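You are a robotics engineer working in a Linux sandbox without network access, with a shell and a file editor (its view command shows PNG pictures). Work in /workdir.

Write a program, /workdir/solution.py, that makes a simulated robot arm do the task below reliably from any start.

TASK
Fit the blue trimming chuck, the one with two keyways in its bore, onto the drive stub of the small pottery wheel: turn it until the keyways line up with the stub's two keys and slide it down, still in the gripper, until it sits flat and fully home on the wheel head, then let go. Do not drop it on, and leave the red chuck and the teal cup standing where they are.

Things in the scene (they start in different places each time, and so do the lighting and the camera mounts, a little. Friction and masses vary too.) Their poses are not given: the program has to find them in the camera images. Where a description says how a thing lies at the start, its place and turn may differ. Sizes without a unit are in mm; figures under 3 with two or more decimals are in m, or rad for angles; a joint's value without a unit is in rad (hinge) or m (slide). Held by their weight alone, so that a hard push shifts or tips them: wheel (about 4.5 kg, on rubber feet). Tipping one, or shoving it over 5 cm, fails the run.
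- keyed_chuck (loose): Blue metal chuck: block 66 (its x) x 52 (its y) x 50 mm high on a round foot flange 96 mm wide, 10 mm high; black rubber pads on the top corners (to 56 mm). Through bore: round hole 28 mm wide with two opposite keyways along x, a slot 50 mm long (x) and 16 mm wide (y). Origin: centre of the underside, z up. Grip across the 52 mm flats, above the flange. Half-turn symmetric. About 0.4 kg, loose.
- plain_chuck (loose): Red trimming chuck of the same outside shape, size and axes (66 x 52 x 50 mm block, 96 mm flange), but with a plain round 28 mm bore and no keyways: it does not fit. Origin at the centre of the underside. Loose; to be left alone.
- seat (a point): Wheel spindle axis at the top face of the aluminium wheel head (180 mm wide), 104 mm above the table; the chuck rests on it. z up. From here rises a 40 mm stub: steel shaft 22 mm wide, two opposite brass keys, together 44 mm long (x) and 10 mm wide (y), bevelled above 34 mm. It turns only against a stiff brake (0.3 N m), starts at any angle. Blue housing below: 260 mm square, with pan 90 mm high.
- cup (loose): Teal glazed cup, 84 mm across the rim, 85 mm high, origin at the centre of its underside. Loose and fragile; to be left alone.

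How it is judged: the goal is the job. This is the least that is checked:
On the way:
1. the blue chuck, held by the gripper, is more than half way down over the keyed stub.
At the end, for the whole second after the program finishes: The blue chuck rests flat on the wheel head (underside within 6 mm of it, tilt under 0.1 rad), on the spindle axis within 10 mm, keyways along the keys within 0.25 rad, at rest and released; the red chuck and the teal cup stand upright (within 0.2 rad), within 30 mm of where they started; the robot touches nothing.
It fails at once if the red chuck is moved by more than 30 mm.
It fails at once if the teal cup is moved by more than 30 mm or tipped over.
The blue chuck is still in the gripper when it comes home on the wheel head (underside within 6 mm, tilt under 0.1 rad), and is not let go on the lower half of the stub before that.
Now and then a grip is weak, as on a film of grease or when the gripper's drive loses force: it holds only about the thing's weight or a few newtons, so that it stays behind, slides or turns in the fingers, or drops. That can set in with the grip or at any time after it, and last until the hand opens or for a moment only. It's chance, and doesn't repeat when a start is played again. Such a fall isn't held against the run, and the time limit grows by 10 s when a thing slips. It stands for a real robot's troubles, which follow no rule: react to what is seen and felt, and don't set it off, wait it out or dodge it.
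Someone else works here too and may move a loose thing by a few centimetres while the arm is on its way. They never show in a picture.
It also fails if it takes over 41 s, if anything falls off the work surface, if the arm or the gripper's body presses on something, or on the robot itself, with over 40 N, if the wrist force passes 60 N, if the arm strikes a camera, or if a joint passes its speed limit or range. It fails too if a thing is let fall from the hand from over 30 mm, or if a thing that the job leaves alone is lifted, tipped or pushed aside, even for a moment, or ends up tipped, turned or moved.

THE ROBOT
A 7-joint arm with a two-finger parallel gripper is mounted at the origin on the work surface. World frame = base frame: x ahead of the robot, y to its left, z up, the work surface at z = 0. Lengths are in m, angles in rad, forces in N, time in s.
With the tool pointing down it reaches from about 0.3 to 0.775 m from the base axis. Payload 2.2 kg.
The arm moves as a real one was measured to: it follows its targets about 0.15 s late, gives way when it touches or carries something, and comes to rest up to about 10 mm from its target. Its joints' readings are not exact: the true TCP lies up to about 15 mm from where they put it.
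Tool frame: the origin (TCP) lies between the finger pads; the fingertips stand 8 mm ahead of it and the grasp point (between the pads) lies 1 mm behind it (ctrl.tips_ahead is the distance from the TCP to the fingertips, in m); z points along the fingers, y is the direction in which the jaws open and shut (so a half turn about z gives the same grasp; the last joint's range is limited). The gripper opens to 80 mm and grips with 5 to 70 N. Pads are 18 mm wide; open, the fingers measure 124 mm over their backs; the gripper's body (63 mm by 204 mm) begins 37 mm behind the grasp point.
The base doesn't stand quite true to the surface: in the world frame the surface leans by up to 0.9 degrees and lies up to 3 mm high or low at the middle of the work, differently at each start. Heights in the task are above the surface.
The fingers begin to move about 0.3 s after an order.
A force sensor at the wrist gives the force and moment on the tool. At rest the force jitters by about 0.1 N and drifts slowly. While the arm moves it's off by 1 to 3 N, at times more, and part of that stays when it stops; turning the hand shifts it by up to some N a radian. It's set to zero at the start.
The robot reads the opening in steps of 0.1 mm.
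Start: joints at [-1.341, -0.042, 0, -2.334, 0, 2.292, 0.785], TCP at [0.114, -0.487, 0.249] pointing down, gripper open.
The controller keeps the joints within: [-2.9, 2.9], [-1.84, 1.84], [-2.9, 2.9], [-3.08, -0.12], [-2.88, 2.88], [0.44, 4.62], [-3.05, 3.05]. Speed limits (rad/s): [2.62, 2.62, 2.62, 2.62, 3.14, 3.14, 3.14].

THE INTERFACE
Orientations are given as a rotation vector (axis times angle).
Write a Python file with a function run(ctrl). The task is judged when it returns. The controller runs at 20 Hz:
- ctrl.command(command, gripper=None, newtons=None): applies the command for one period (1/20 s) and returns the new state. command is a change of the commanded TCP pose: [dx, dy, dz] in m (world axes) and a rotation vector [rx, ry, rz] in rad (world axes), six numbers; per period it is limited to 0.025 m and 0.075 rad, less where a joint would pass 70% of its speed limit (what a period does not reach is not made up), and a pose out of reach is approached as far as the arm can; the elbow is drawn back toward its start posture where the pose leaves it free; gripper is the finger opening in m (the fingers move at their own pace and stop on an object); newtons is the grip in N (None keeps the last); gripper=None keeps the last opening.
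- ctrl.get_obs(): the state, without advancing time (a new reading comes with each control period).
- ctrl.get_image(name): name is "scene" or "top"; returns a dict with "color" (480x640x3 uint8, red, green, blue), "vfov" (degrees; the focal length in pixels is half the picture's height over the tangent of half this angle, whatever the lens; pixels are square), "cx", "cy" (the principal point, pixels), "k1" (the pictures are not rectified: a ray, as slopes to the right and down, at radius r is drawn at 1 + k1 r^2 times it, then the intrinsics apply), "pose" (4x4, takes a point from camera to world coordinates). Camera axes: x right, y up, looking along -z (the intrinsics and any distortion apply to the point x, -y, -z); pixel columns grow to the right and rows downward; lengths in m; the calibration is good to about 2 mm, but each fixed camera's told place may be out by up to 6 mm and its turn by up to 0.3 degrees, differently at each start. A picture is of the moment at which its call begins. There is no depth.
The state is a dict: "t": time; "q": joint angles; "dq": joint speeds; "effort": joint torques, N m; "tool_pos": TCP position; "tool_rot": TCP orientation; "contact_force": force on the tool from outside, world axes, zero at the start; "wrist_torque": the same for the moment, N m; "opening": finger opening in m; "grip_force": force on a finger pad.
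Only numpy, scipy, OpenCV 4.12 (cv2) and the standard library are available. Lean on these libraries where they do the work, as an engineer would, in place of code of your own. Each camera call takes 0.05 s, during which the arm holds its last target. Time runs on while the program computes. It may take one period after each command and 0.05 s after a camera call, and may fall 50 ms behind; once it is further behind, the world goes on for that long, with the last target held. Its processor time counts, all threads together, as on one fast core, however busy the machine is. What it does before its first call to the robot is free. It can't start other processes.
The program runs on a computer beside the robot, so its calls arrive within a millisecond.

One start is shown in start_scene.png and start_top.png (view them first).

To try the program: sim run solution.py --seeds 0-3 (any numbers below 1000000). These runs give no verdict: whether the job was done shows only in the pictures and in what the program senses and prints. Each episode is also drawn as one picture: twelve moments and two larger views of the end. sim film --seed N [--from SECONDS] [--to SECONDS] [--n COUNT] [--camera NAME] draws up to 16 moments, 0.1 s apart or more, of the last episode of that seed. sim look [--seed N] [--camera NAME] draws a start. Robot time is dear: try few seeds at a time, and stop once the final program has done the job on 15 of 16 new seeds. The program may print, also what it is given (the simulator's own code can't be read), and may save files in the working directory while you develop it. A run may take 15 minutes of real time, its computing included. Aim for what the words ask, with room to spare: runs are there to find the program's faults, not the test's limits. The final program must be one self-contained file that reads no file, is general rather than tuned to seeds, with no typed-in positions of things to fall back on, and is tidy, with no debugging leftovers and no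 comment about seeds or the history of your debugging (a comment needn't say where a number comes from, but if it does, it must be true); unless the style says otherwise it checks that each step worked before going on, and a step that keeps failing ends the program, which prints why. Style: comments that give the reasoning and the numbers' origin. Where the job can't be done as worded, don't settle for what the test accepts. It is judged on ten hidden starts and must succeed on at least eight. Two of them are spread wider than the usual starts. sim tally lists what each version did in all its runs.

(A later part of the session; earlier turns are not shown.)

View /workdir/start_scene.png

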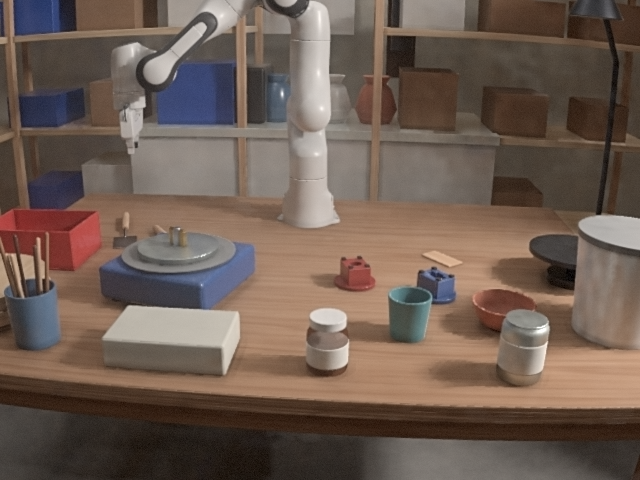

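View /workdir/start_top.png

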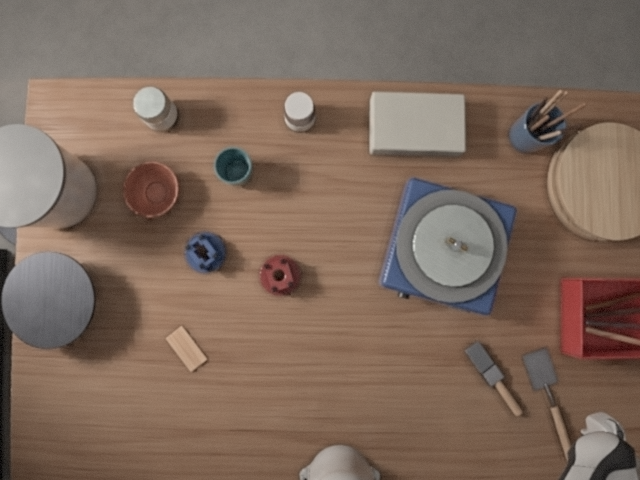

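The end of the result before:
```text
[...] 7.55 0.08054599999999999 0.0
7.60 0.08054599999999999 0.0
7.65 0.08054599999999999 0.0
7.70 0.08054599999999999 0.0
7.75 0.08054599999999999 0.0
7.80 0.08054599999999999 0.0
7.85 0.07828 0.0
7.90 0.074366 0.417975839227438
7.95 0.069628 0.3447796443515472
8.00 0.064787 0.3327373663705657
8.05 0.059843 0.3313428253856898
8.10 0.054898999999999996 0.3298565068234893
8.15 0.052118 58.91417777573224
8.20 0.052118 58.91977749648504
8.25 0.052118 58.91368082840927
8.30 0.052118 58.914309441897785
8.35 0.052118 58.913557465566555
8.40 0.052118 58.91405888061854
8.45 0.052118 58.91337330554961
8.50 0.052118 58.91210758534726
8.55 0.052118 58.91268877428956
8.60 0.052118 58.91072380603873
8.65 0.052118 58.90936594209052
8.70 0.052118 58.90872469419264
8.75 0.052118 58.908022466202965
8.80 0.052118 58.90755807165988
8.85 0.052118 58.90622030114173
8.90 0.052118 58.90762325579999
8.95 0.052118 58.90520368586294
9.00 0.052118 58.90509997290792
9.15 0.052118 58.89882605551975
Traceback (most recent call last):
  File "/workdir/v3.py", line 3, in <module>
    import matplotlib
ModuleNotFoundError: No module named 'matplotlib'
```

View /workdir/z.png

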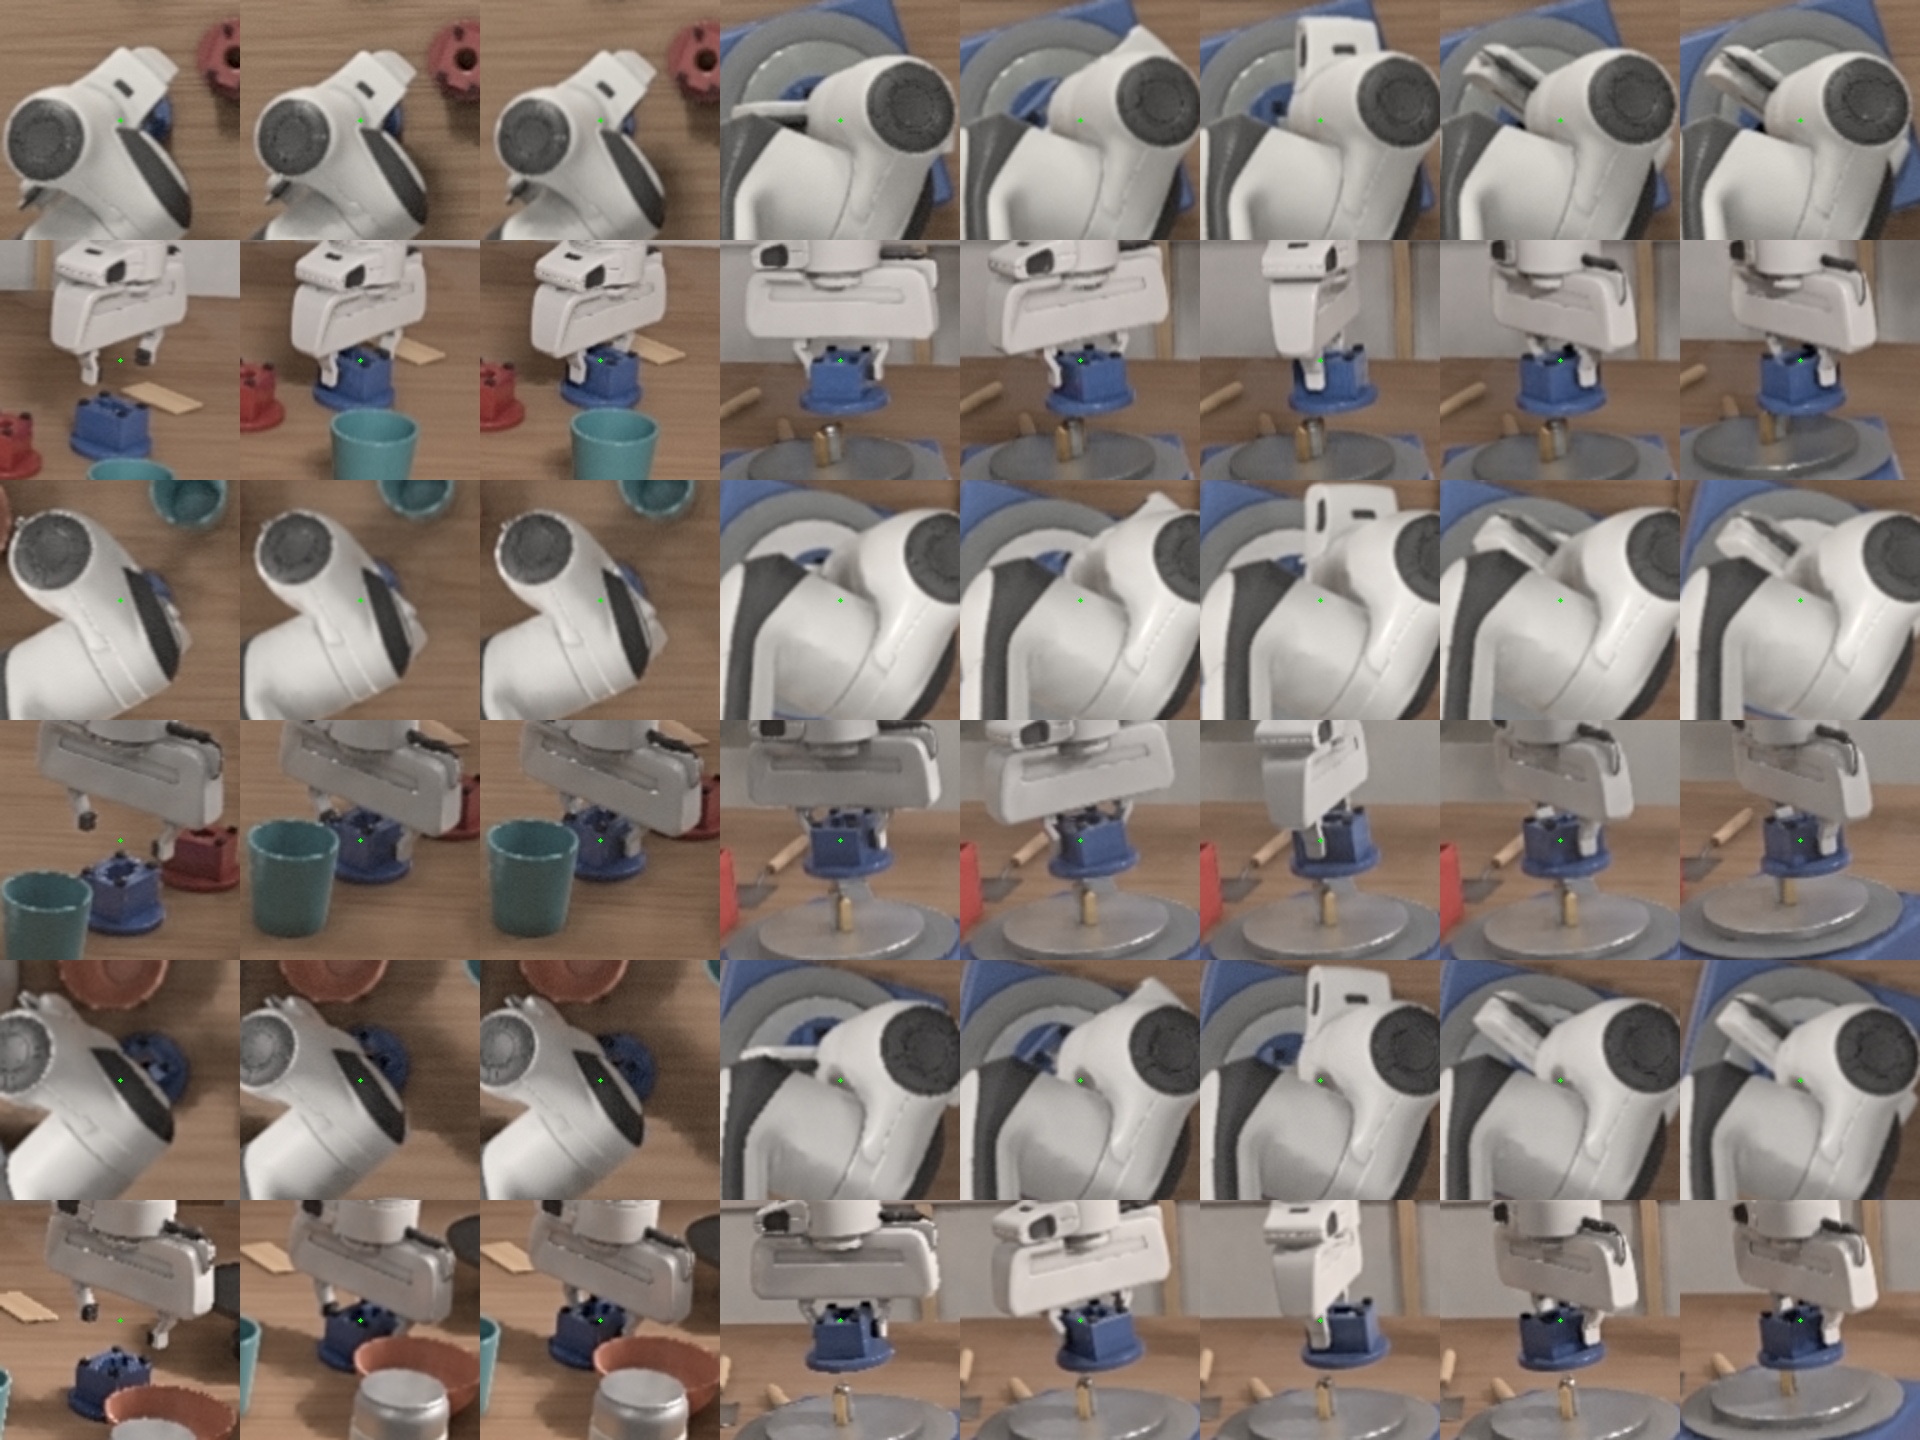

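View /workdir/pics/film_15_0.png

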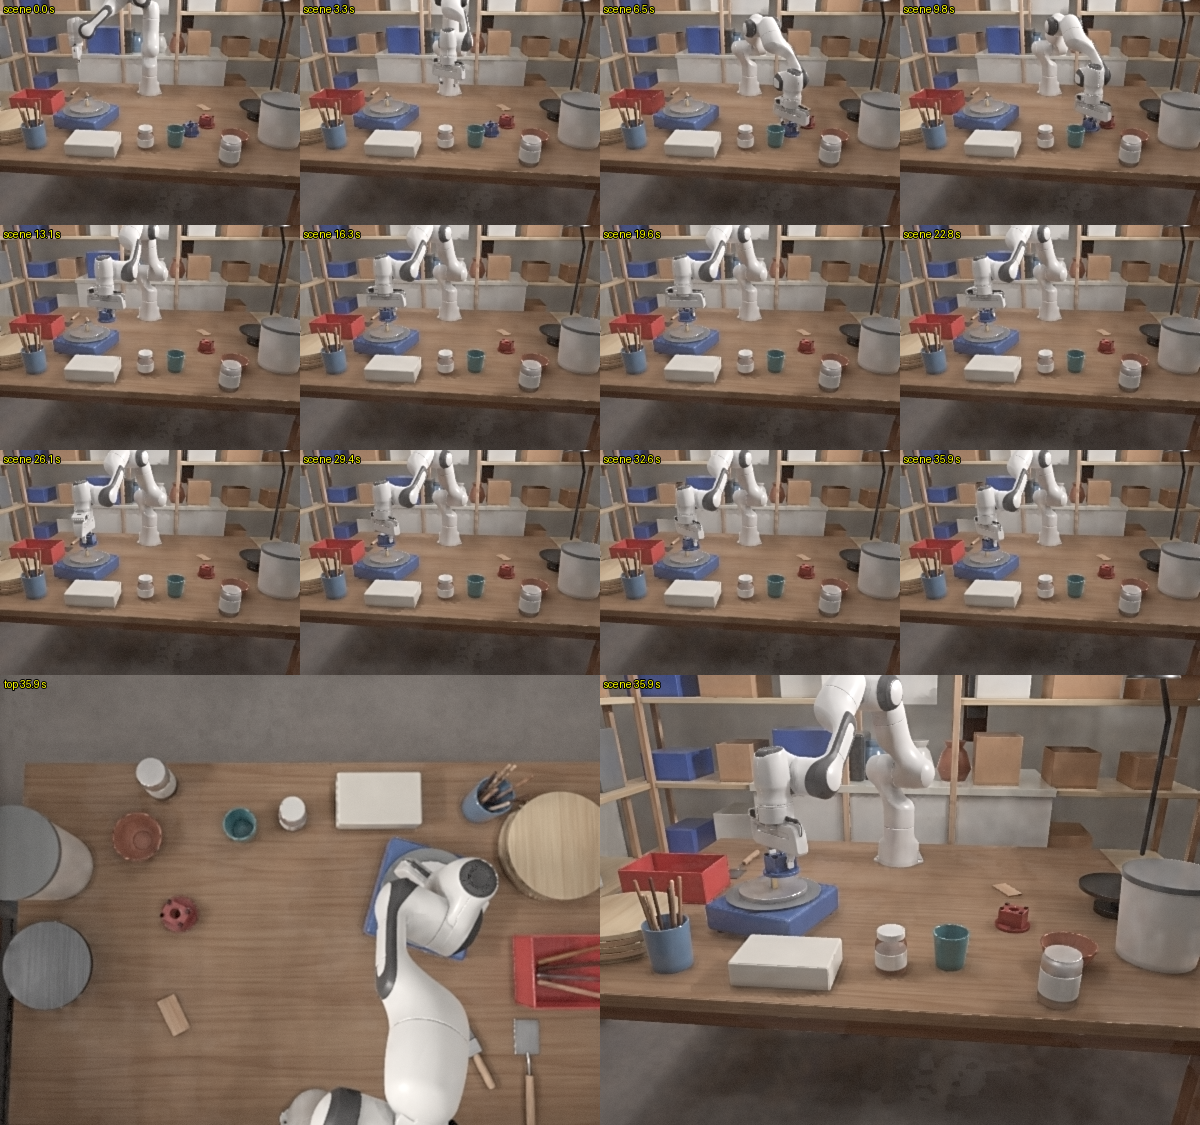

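```bash
cd /workdir; cat > vis.py <<'E'
"""Fit the blue keyed chuck onto the pottery wheel's drive stub.

The bore clears the stub by 3 mm, while the cameras and the arm may each be out
by 10 to 15 mm. So the held chuck is measured against the stub in the same two
cameras, where those errors cancel, and only the last centimetres rely on the
joint readings. Every descent is watched by the wrist force sensor.

Units are m, rad, N and s. Sizes of things are the task's unless marked otherwise.
"""
from collections import deque

import cv2
import numpy as np
from scipy.ndimage import gaussian_filter1d
from scipy.optimize import least_squares
from scipy.spatial import ConvexHull
from scipy.spatial.transform import Rotation as Rot
from scipy.special import expit

cv2.setNumThreads(1)

UP = np.array([0.0, 0.0, 1.0])
FLANGE_R, FLANGE_H = 0.048, 0.010
BLOCK_X, BLOCK_Y, BLOCK_H = 0.033, 0.026, 0.050  # half length, half width, height
SEAT_Z, HEAD_R, STUB_H = 0.104, 0.090, 0.040


class Failure(Exception):
    """The job cannot go on."""


class Retry(Exception):
    """A step did not work, but a fresh look and a fresh grip may mend it."""


def yawed(angle):
    return Rot.from_rotvec(angle * UP)


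def leaned(tilt, yaw):
    """Turn about the vertical, then lean by the rotation vector (x, y) `tilt`."""
    return Rot.from_rotvec([*tilt, 0.0]) * yawed(yaw)


def half_turn_near(angle, centre):
    """The chuck, the stub and the jaws are all the same after a half turn."""
    return centre + (angle - centre + np.pi / 2) % np.pi - np.pi / 2


def circle(radius, z, count):
    a = np.linspace(0, 2 * np.pi, count, endpoint=False)
    return np.column_stack([radius * np.cos(a), radius * np.sin(a), np.full(count, z)])


def box(xs, ys, zs):
    return np.array([(x, y, z) for x in xs for y in ys for z in zs])


# ---------------------------------------------------------------- cameras

class View:
    """A picture (the mean of a few, against noise) with its camera model."""

    def __init__(self, shots, shift=0.0):
        shot = shots[0]
        self.rgb = np.mean([s["color"] for s in shots], axis=0, dtype=np.float32)
        self.focal = 0.5 * self.rgb.shape[0] / np.tan(np.radians(shot["vfov"]) / 2)
        self.centre = np.array([shot["cx"], shot["cy"]])
        self.k1 = shot["k1"]
        self.axes = shot["pose"][:3, :3] * [1, -1, -1]  # right, down, ahead
        self.eye = shot["pose"][:3, 3] + shift

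    def project(self, points):
        local = (points - self.eye) @ self.axes
        ray = local[..., :2] / local[..., 2:]
        return self.centre + self.focal * ray * (1 + self.k1 * (ray ** 2).sum(-1, keepdims=True))

    def sample(self, pixels):
        return cv2.remap(self.rgb, pixels.astype(np.float32), None, cv2.INTER_LINEAR,
                         borderMode=cv2.BORDER_REPLICATE)

    def colours(self, points):
        return self.sample(self.project(points))

    def along_ray(self, point, z):
        """The point at height z that is drawn where `point` is."""
        return point + (point - self.eye) * (z - point[2]) / (point[2] - self.eye[2])


def blueness(rgb):
    """About 0.3 on the blue paint, 0 on grey and -0.25 on the wood, lit or shaded."""
    return (rgb[..., 2] - rgb[..., 0]) / (rgb[..., 2] + rgb[..., 0] + 10)


def is_blue(rgb):
    return (blueness(rgb) > 0.06) & (rgb[..., 2] > 1.1 * rgb[..., 1])


def outside(hull, pixels):
    """Distance of pixels beyond a convex outline, negative inside it."""
    return (pixels @ hull.equations[:, :2].T + hull.equations[:, 2]).max(-1)


# ---------------------------------------------------------------- rough places

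CELL = 0.004
PLAN = np.dstack(np.meshgrid(np.arange(0.1, 0.9, CELL), np.arange(-0.65, 0.7, CELL), [0.0],
                             indexing="ij"))
RADIUS = np.linalg.norm(PLAN, axis=2)


def ring_share(mask, inner, outer):
    """For each cell of the plan, the share of a ring around it that the mask covers."""
    steps = np.arange(-int(outer / CELL), int(outer / CELL) + 1) * CELL
    r = np.hypot(*np.meshgrid(steps, steps))
    ring = ((r >= inner) & (r < outer)).astype(np.float32)
    return cv2.filter2D(mask.astype(np.float32), -1, ring / ring.sum(),
                        borderType=cv2.BORDER_CONSTANT)


def best_cell(score, z):
    cell = np.unravel_index(score.argmax(), score.shape)
    return PLAN[cell] + z * UP, score[cell]


def spot_wheel(top):
    """A grey disc (the pan) with the blue housing showing around it."""
    rgb = top.colours(PLAN + 0.09 * UP)
    grey = np.ptp(rgb, axis=2) < 0.2 * rgb.max(axis=2)
    return best_cell(ring_share(grey, 0.03, 0.11) * ring_share(is_blue(rgb), 0.12, 0.16), SEAT_Z)


def spot_chuck(top):
    """A blue disc of the flange's size, within reach, with no blue around it."""
    blue = is_blue(top.colours(PLAN + FLANGE_H * UP))
    score = ring_share(blue, 0.022, 0.046) - ring_share(blue, 0.058, 0.072)
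    return best_cell(score * (RADIUS < 0.8), FLANGE_H)


def spot_bystanders(top):
    """The cup and the red chuck as upright cylinders: (centre of the top, radius)."""
    r, g, b = top.colours(PLAN + 0.085 * UP).transpose(2, 0, 1)
    teal = (g > 1.12 * r + 2) & (b < 1.12 * g)
    cup, cup_score = best_cell(ring_share(teal, 0.0, 0.044), 0.085)
    r, g, b = top.colours(PLAN + 0.02 * UP).transpose(2, 0, 1)
    red = (r > 1.6 * g) & (b > 0.92 * g)
    plain, plain_score = best_cell(ring_share(red, 0.02, 0.046) - ring_share(red, 0.058, 0.072), 0.056)
    found = [(cup, 0.042, cup_score), (plain, 0.042, plain_score)]
    return found


# ---------------------------------------------------------------- the stub

KEYS = [np.vstack([box((s * 0.010, s * 0.022), (-0.005, 0.005), (0.0, 0.034)),
                   box((s * 0.010, s * 0.020), (-0.002, 0.002), (STUB_H,))]) for s in (1, -1)]
SHAFT = np.vstack([circle(0.011, 0.0, 12), circle(0.011, 0.034, 12), circle(0.007, STUB_H, 12)])


class StubPatch:
    """The pixels around the stub, to be compared with a drawing of its brass keys."""

    def __init__(self, view, seat, half):
        self.view = view
        steps = np.arange(-half, half + 1)
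        grid = np.dstack(np.meshgrid(steps, steps)) + np.round(view.project(seat + 0.02 * UP))
        self.pixels = grid.reshape(-1, 2)
        r, g, b = view.sample(grid).reshape(-1, 3).T
        # Zero on grey and, by the factor, on the wood behind the stub too.
        self.brass = (g - b) - 0.65 * (r - g)

    def misfit(self, seat, yaw):
        turn = yawed(yaw).as_matrix()

        def cover(part):
            hull = ConvexHull(self.view.project(seat + part @ turn.T))
            return expit(-outside(hull, self.pixels) / 0.5)  # edges are blurred over 2 pixels

        shaft = cover(SHAFT)
        eye = self.view.eye - seat
        towards = turn[:, 0] @ eye / np.linalg.norm(eye)
        # The shaft hides a key that points away from the camera.
        layers = [cover(key) * (1 - shaft * expit(-(side * towards - 0.3) / 0.1))
                  for key, side in zip(KEYS, (1, -1))]
        # Each key catches the light differently, so each gets its own brightness.
        basis = np.column_stack(layers + [np.ones_like(shaft)])
        gains = np.linalg.lstsq(basis, self.brass, rcond=None)[0]
        gains[:2] = np.maximum(gains[:2], 0)
        return basis @ gains - self.brass


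def head_centre(top, seat):
    """Fit the wheel head's rim: the strongest change of brightness along each spoke."""
    spokes = circle(1.0, 0.0, 90)
    for reach in (0.014, 0.006):
        radii = HEAD_R + np.arange(-reach, reach, 0.0005)
        grey = top.colours(seat + spokes[:, None] * radii[:, None]).mean(axis=2)
        found = radii[np.abs(gaussian_filter1d(grey, 2, axis=1, order=1)).argmax(axis=1)]
        fit = least_squares(lambda p: spokes[:, :2] @ p[:2] + p[2] - found, [0, 0, HEAD_R],
                            loss="cauchy", f_scale=0.001)
        seat = seat + [*fit.x[:2], 0.0]
    return seat


def locate_stub(top, scene):
    """The seat, the keys' yaw, and the shift that makes the scene camera agree with them."""
    seat, score = spot_wheel(top)
    if score < 0.1:
        raise Failure("the wheel is not in the top picture")
    seat = head_centre(top, seat)
    above, front = StubPatch(top, seat, 15), StubPatch(scene, seat, 21)
    yaw = min(np.arange(0, np.pi, 0.15), key=lambda a: np.sum(above.misfit(seat, a) ** 2))
    across = scene.axes[:, :2].T
    shift = min(((u, v) for u in np.arange(-12, 13, 4) for v in (-8, 0, 8)),
                key=lambda s: np.sum(front.misfit(seat + 1e-3 * np.array(s) @ across, yaw) ** 2))

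    def misfit(p):
        return np.r_[above.misfit(seat + [1e-3 * p[3], 1e-3 * p[4], 0], 0.02 * p[0]),
                     front.misfit(seat + 1e-3 * p[1:3] @ across, 0.02 * p[0])]

    p = least_squares(misfit, [yaw / 0.02, *shift, 0, 0], max_nfev=10, ftol=1e-3).x
    return seat, 0.02 * p[0], -1e-3 * p[1:3] @ across, p[3:], yaw


# ---------------------------------------------------------------- the chuck

def chuck_edges():
    """Points on the chuck's outer edges, with the edges' directions."""
    rims = np.vstack([circle(FLANGE_R, z, 72) for z in (0.0, FLANGE_H)])
    posts = box((-BLOCK_X, BLOCK_X), (-BLOCK_Y, BLOCK_Y), np.linspace(0.016, 0.044, 8))
    # The top edges stop short of the corners, where the black pads sit.
    long = box(np.linspace(-0.018, 0.018, 7), (-BLOCK_Y, BLOCK_Y), (BLOCK_H,))
    short = box((-BLOCK_X, BLOCK_X), np.linspace(-0.011, 0.011, 5), (BLOCK_H,))
    straight = np.repeat(np.eye(3)[[2, 0, 1]], [len(posts), len(long), len(short)], axis=0)
    return np.vstack([rims, posts, long, short]), np.vstack([np.cross(UP, rims) / FLANGE_R, straight])


EDGE_POINTS, EDGE_DIRECTIONS = chuck_edges()
SOLIDS = [np.vstack([circle(FLANGE_R, z, 36) for z in (0.0, FLANGE_H)]),
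          box((-BLOCK_X, BLOCK_X), (-BLOCK_Y, BLOCK_Y), (FLANGE_H, BLOCK_H))]


def outline(view, pos, rot):
    """Edge points on the chuck's silhouette: in its own frame, in pixels, and outward normals."""
    pixels = view.project(pos + rot.apply(EDGE_POINTS))
    along = view.project(pos + rot.apply(EDGE_POINTS + 0.001 * EDGE_DIRECTIONS)) - pixels
    normals = along[:, ::-1] * [1, -1] / (np.linalg.norm(along, axis=1, keepdims=True) + 1e-9)
    hulls = [ConvexHull(view.project(pos + rot.apply(solid))) for solid in SOLIDS]
    ahead, behind = (np.min([outside(h, pixels + s * normals) for h in hulls], axis=0) for s in (1, -1))
    keep = np.maximum(ahead, behind) > 0.8
    normals *= np.sign(ahead - behind)[:, None]
    return EDGE_POINTS[keep], pixels[keep], normals[keep]


def best_shift(view, pos, rot, shifts):
    """The shift that puts blue inside and no blue outside most of the outline, and that share."""
    _, pixels, normals = outline(view, pos, rot)
    moved = pixels + (view.project(pos + shifts) - view.project(pos))[:, None]
    inner, outer = (blueness(view.sample(moved + s * normals)) for s in (-1.5, 1.5))
    score = (np.clip(inner / 0.1, 0, 1) - np.clip(outer / 0.1, 0, 1)).mean(axis=1)
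    return shifts[score.argmax()], score.max()


def find_edges(view, pos, rot, reach):
    """Where blue ends, within `reach` pixels of the outline: (points, pixels, normals)."""
    points, pixels, normals = outline(view, pos, rot)
    steps = np.arange(-reach - 2, reach + 2.01, 0.25)
    rgb = view.sample(pixels[:, None] + steps[:, None] * normals[:, None])
    # A plain difference of colours is used since blur does not move its steepest point.
    fall = gaussian_filter1d(rgb[..., 0] - rgb[..., 2], 2.5, axis=1, order=1)
    rows, k = np.arange(len(points)), fall[:, 8:-8].argmax(axis=1) + 8
    a, b, c = fall[rows, k - 1], fall[rows, k], fall[rows, k + 1]
    inner, outer = blueness(rgb[rows, k - 7]), blueness(rgb[rows, k + 8])
    good = (b > a) & (b > c) & (b > 1.0) & (inner > 0.04) & (outer < 0.6 * inner)
    offset = steps[k] + 0.125 * (a - c) / np.minimum(a - 2 * b + c, -1e-6)
    return points[good], (pixels + offset[:, None] * normals)[good], normals[good]


def fit_outline(sights, start, spread):
    """Fit pose parameters to the chuck's outline in several pictures.

    `sights` pairs each view with a function from the parameters to the chuck's
    (position, rotation); `spread` says how far each parameter may be from `start`.
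    Returns the parameters and, for each view, how many edge points agree with them.
    """
    x = np.zeros(len(start))
    for reach in (3, 2, 1.5):
        edges = [find_edges(view, *pose(start + x * spread), reach) for view, pose in sights]

        def gaps(x):
            result = []
            for (view, pose), (points, pixels, normals) in zip(sights, edges):
                pos, rot = pose(start + x * spread)
                result.append(((view.project(pos + points @ rot.as_matrix().T) - pixels) * normals).sum(1))
            return result

        # The robust loss discounts edges that belong to the fingers or the arm.
        x = least_squares(lambda x: np.concatenate(gaps(x) + [0.5 * x]), x,
                          loss="cauchy", f_scale=0.5, max_nfev=8, ftol=1e-3).x
    return start + x * spread, [int((np.abs(g) < 0.8).sum()) for g in gaps(x)]


FACE = np.dstack(np.meshgrid(*[np.arange(-0.042, 0.0421, 0.0015)] * 2, [0.052], indexing="ij"))


def slot_yaw(top, pos, tilt):
    """Match the dark bore and corner pads on the top face. Returns yaw and correlation."""
    blue = top.colours(pos + FACE @ leaned(tilt, 0.0).as_matrix().T)[..., 2].ravel()
    yaws = np.radians(np.arange(0, 180, 2))[:, None]
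    x, y = FACE[..., 0].ravel(), FACE[..., 1].ravel()
    u = np.abs(x * np.cos(yaws) + y * np.sin(yaws))
    v = np.abs(y * np.cos(yaws) - x * np.sin(yaws))
    face = (u < BLOCK_X) & (v < BLOCK_Y)
    # The pads' size and place are read off the pictures.
    dark = ((u < 0.025) & (v < 0.008)) | (np.hypot(u, v) < 0.014) | (np.hypot(u - 0.027, v - 0.020) < 0.006)
    scores = [np.corrcoef(blue[f], ~d[f])[0, 1] for f, d in zip(face, dark)]
    return yaws[np.argmax(scores), 0], max(scores)
E
cat > t1.py <<'E'
from vis import *
import pickle,glob,time
np.set_printoptions(precision=3,suppress=True,linewidth=200)
def draw(v,p,polys,r,pts=None,S=240):
    c=np.round(v.project(p)).astype(int); k=S/(2*r)
    im=cv2.resize(v.rgb[c[1]-r:c[1]+r,c[0]-r:c[0]+r,::-1].astype('uint8'),(S,S),interpolation=cv2.INTER_CUBIC)
    T=lambda q:((q-c+r+.5)*k-.5)
    for P in polys:
        q=T(v.project(P)); cv2.polylines(im,[np.round(q[ConvexHull(q).vertices]*16).astype('int32')],True,(0,255,0),1,cv2.LINE_AA,4)
    if pts is not None:
        for q in T(pts): cv2.circle(im,tuple(np.round(q).astype(int)),1,(0,0,255),-1)
    return im
if __name__=='__main__':
  rows=[]
  for f in sorted(glob.glob('d/g*.pkl')):
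    d=pickle.load(open(f,'rb')); top=View(d['top'][:2]); sc=View(d['scene'][:2])
    t=time.process_time(); seat,yaw,sh,dd,y0=locate_stub(top,sc); t1=time.process_time()
    sc=View(d['scene'][:2],sh)
    c,s=spot_chuck(top); c[2]=0; a,q=slot_yaw(top,c,(0,0))
    p,n=fit_outline([(top,lambda p:(np.r_[p,0],yawed(a)))],c[:2],0.01); c=np.r_[p,0];a,q=slot_yaw(top,c,(0,0))
    t2=time.process_time()
    B=spot_bystanders(top)
    print(seat,'%.3f %.2f'%(yaw,y0),sh*1e3,dd,'|',c,'%.2f %.2f %.2f'%(s,a,q),n,'t %.2f %.2f'%(t1-t,t2-t1),[(b[0][:2],round(float(b[2]),2)) for b in B])
    K=[seat+yawed(yaw).apply(k) for k in KEYS]
    rows.append(np.hstack([draw(top,seat,K,20),draw(top,seat,[seat+circle(.09,0,60)],50),draw(sc,seat,K+[seat+circle(.09,0,60)],48),draw(top,c,[c+yawed(a).apply(s) for s in (SOLIDS[0],SOLIDS[1][1::2])],28,find_edges(top,c,yawed(a),2)[1])]))
  cv2.imwrite('z.png',np.hstack([np.vstack(rows[:6]),np.vstack(rows[6:])]))
E
OMP_NUM_THREADS=1 python3 t1.py | sed s/array//g
```

View /workdir/z.png

```text
[ 0.526 -0.191  0.104] 2.848 2.70 [-3.761 10.955  8.195] [2.447 1.71 ] | [0.42  0.272 0.   ] 0.96 0.87 0.81 [87] t 0.34 0.18 [(([0.692, 0.266]), 0.78), (([0.484, 0.146]), 0.72)]
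[ 0.568 -0.284  0.104] 0.667 0.60 [ 3.042 -1.044 -7.172] [-0.077 -2.102] | [0.639 0.271 0.   ] 0.97 2.44 0.78 [82] t 0.31 0.16 [(([0.76, 0.19]), 0.82), (([0.536, 0.362]), 0.75)]
[ 0.537 -0.286  0.104] 0.022 0.00 [ 2.025  4.966 -6.545] [ 1.112 -2.101] | [0.466 0.105 0.   ] 0.94 1.95 0.85 [118] t 0.28 0.16 [(([0.748, 0.182]), 0.78), (([0.532, 0.406]), 0.81)]
[ 0.519 -0.192  0.104] 0.010 0.00 [-1.978 -5.239  6.1  ] [ 0.22 -1.7 ] | [0.539 0.449 0.   ] 0.94 2.27 0.81 [70] t 0.29 0.14 [(([0.672, 0.266]), 0.78), (([0.484, 0.174]), 0.91)]
[ 0.398 -0.323  0.104] 2.152 1.95 [-2.656 -2.018  6.655] [ 1.471 -0.852] | [0.508 0.269 0.   ] 0.96 2.55 0.83 [88] t 0.38 0.16 [(([0.732, 0.266]), 0.79), (([0.408, 0.374]), 0.79)]
[ 0.476 -0.233  0.104] 1.587 1.65 [-1.769  8.662  2.676] [-0.812 -1.788] | [0.516 0.243 0.   ] 0.98 1.15 0.84 [88] t 0.31 0.13 [(([0.724, 0.266]), 0.8), (([0.58 , 0.362]), 0.54)]
[ 0.547 -0.074  0.104] 2.447 2.40 [ 1.914 -5.34  -3.748] [ 0.525 -1.333] | [0.401 0.287 0.   ] 0.95 3.11 0.83 [84] t 0.29 0.11 [(([0.736, 0.25 ]), 0.8), (([0.54 , 0.146]), 0.91)]
[ 0.476 -0.169  0.104] 1.349 1.35 [-0.152  1.137  0.165] [-0.12  -1.226] | [0.537 0.298 0.   ] 0.78 2.27 0.83 [56] t 0.20 0.12 [(([0.744, 0.234]), 0.76), (([0.512, 0.142]), 0.58)]
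[ 0.429 -0.174  0.104] 1.266 1.35 [-1.437 -3.152  4.869] [-1.426 -1.446] | [0.531 0.244 0.   ] 0.89 2.65 0.82 [83] t 0.31 0.13 [(([0.704, 0.242]), 0.79), (([0.544, 0.366]), 0.78)]
[ 0.51  -0.266  0.104] 0.844 0.90 [ 0.202 -1.972 -0.066] [-0.173 -2.125] | [0.401 0.469 0.   ] 0.94 3.07 0.78 [61] t 0.28 0.15 [(([0.748, 0.234]), 0.75), (([0.568, 0.142]), 0.79)]
[ 0.383 -0.282  0.104] 1.562 1.80 [-0.31   6.102 -0.817] [-4.461 -3.748] | [0.463 0.238 0.   ] 0.94 2.65 0.83 [90] t 0.33 0.14 [(([0.712, 0.266]), 0.77), (([0.496, 0.378]), 0.73)]
[ 0.576 -0.25   0.104] 2.949 3.00 [-1.366 -3.985  4.194] [ 1.014 -1.875] | [0.447 0.168 0.   ] 0.93 2.97 0.84 [97] t 0.28 0.13 [(([0.72 , 0.286]), 0.73), (([ 0.428, -0.562]), 0.51)]
```

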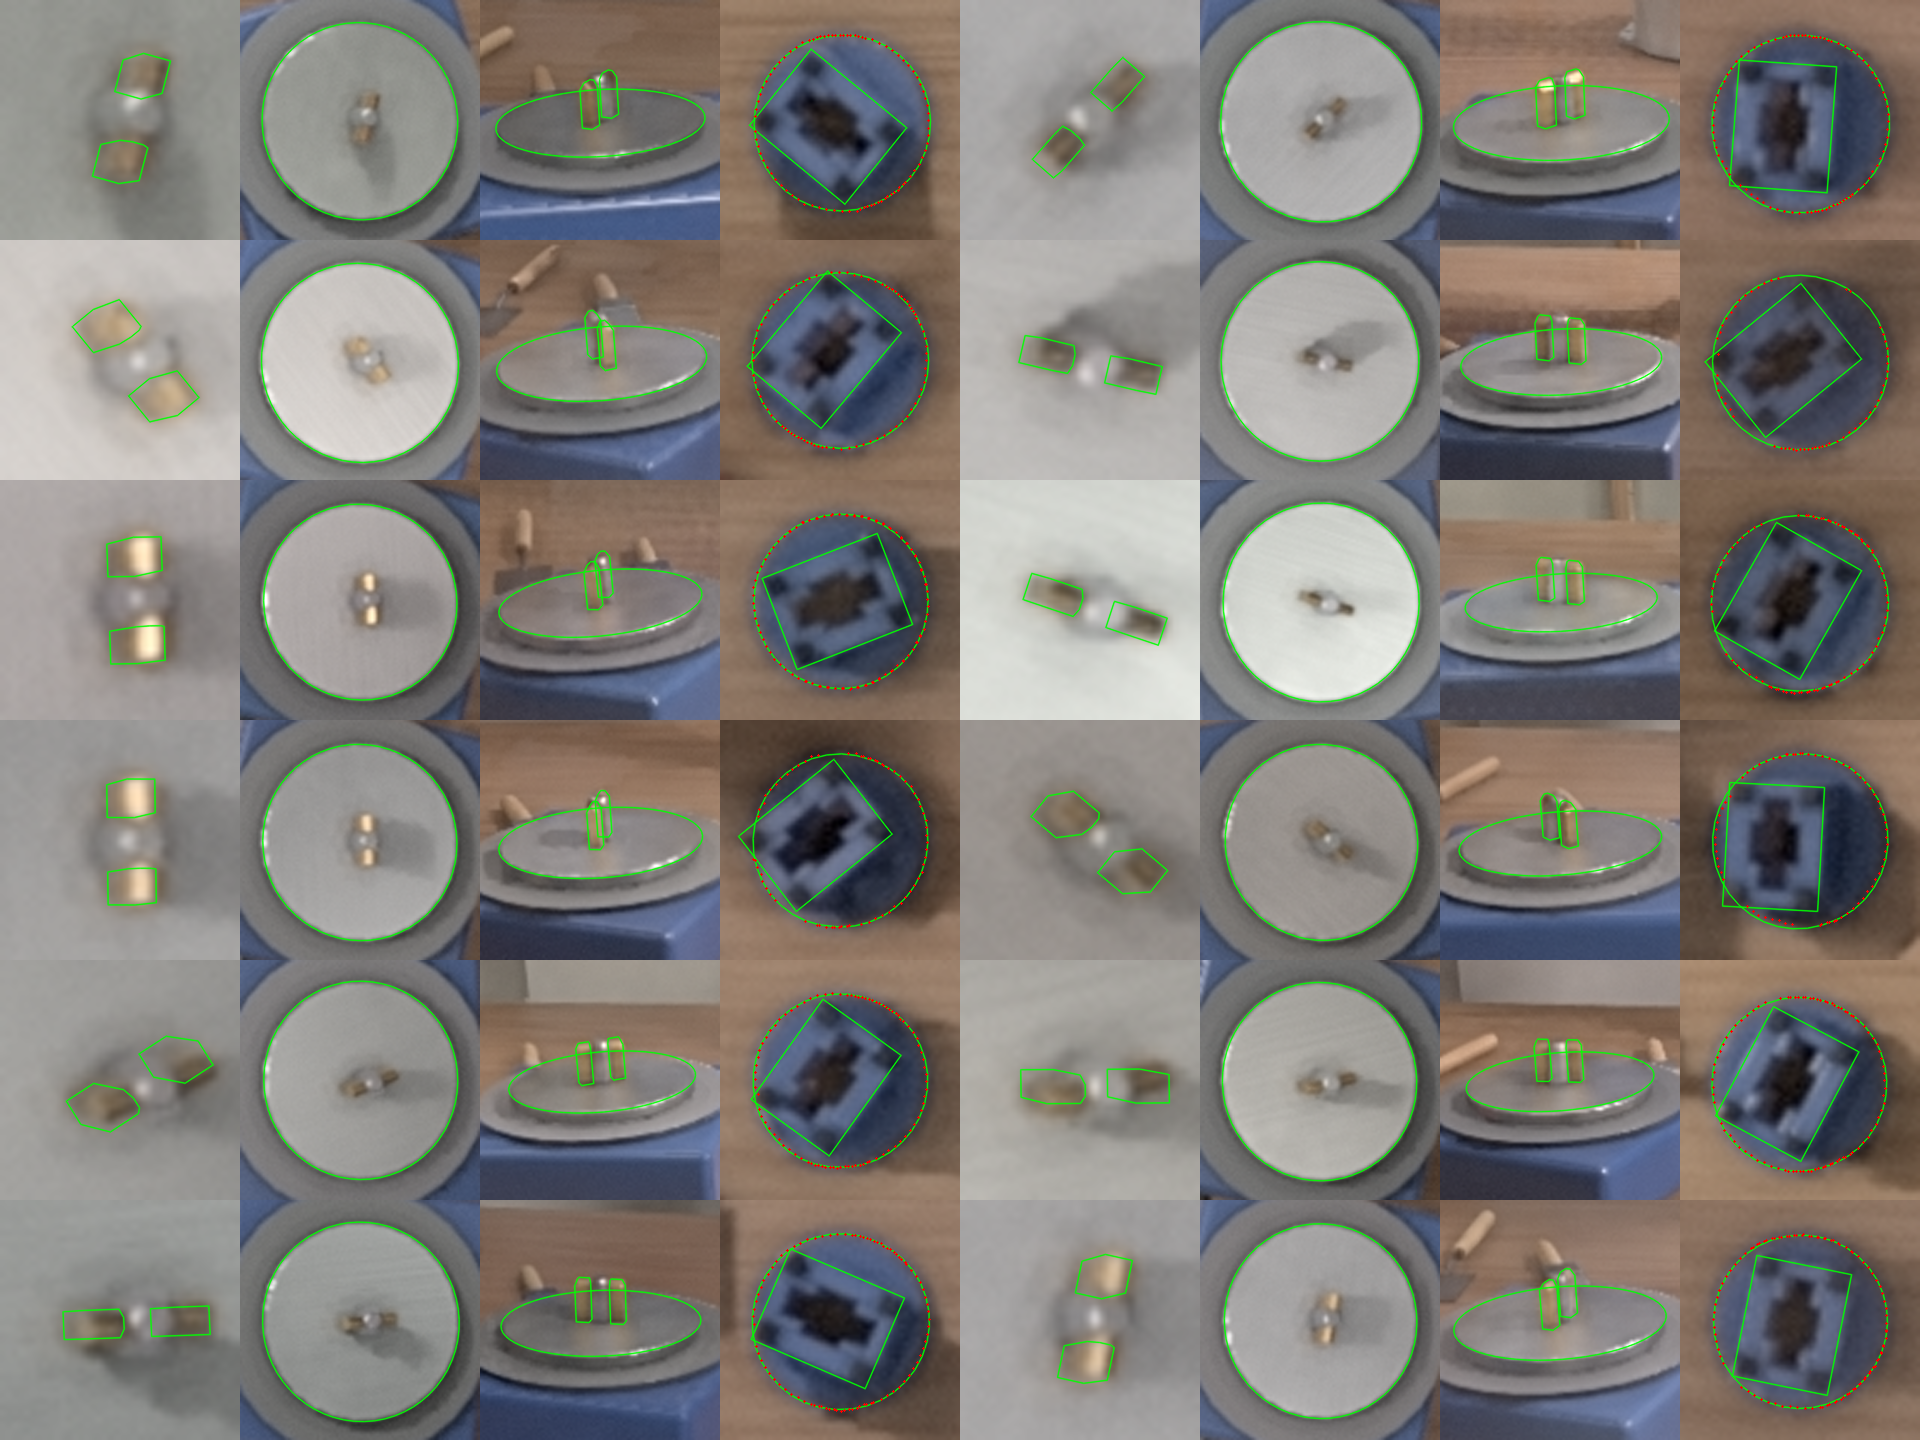

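```bash
cd /workdir; cat > t2.py <<'E'
from t1 import *
rows=[]
g=np.arange(-.04,.04,.00033)
G=np.dstack(np.meshgrid(-g,-g,[0.],indexing='ij'))
for f in sorted(glob.glob('d/g*.pkl')):
    d=pickle.load(open(f,'rb')); top=View(d['top'])
    seat=head_centre(top,spot_wheel(top)[0])
    c=cv2.remap(top.rgb,top.project(seat+G+[0,0,.037]).astype('f4'),None,cv2.INTER_CUBIC)
    r,gg,b=c.transpose(2,0,1)
    n=lambda a:np.dstack([cv2.normalize(a,None,0,255,cv2.NORM_MINMAX)]*3)
    ims=[c[...,::-1].copy(),n(c@[.3,.59,.11]),n(r-b),n(gg-b-.65*(r-gg))]
    for im in ims: im[121,::4]=(0,0,255); im[::4,121]=(0,0,255)
    rows.append(np.hstack(ims))
cv2.imwrite('z.png',np.hstack([np.vstack(rows[:6]),np.vstack(rows[6:])]).clip(0,255).astype('uint8'))
E
python3 t2.py
```

View /workdir/z.png

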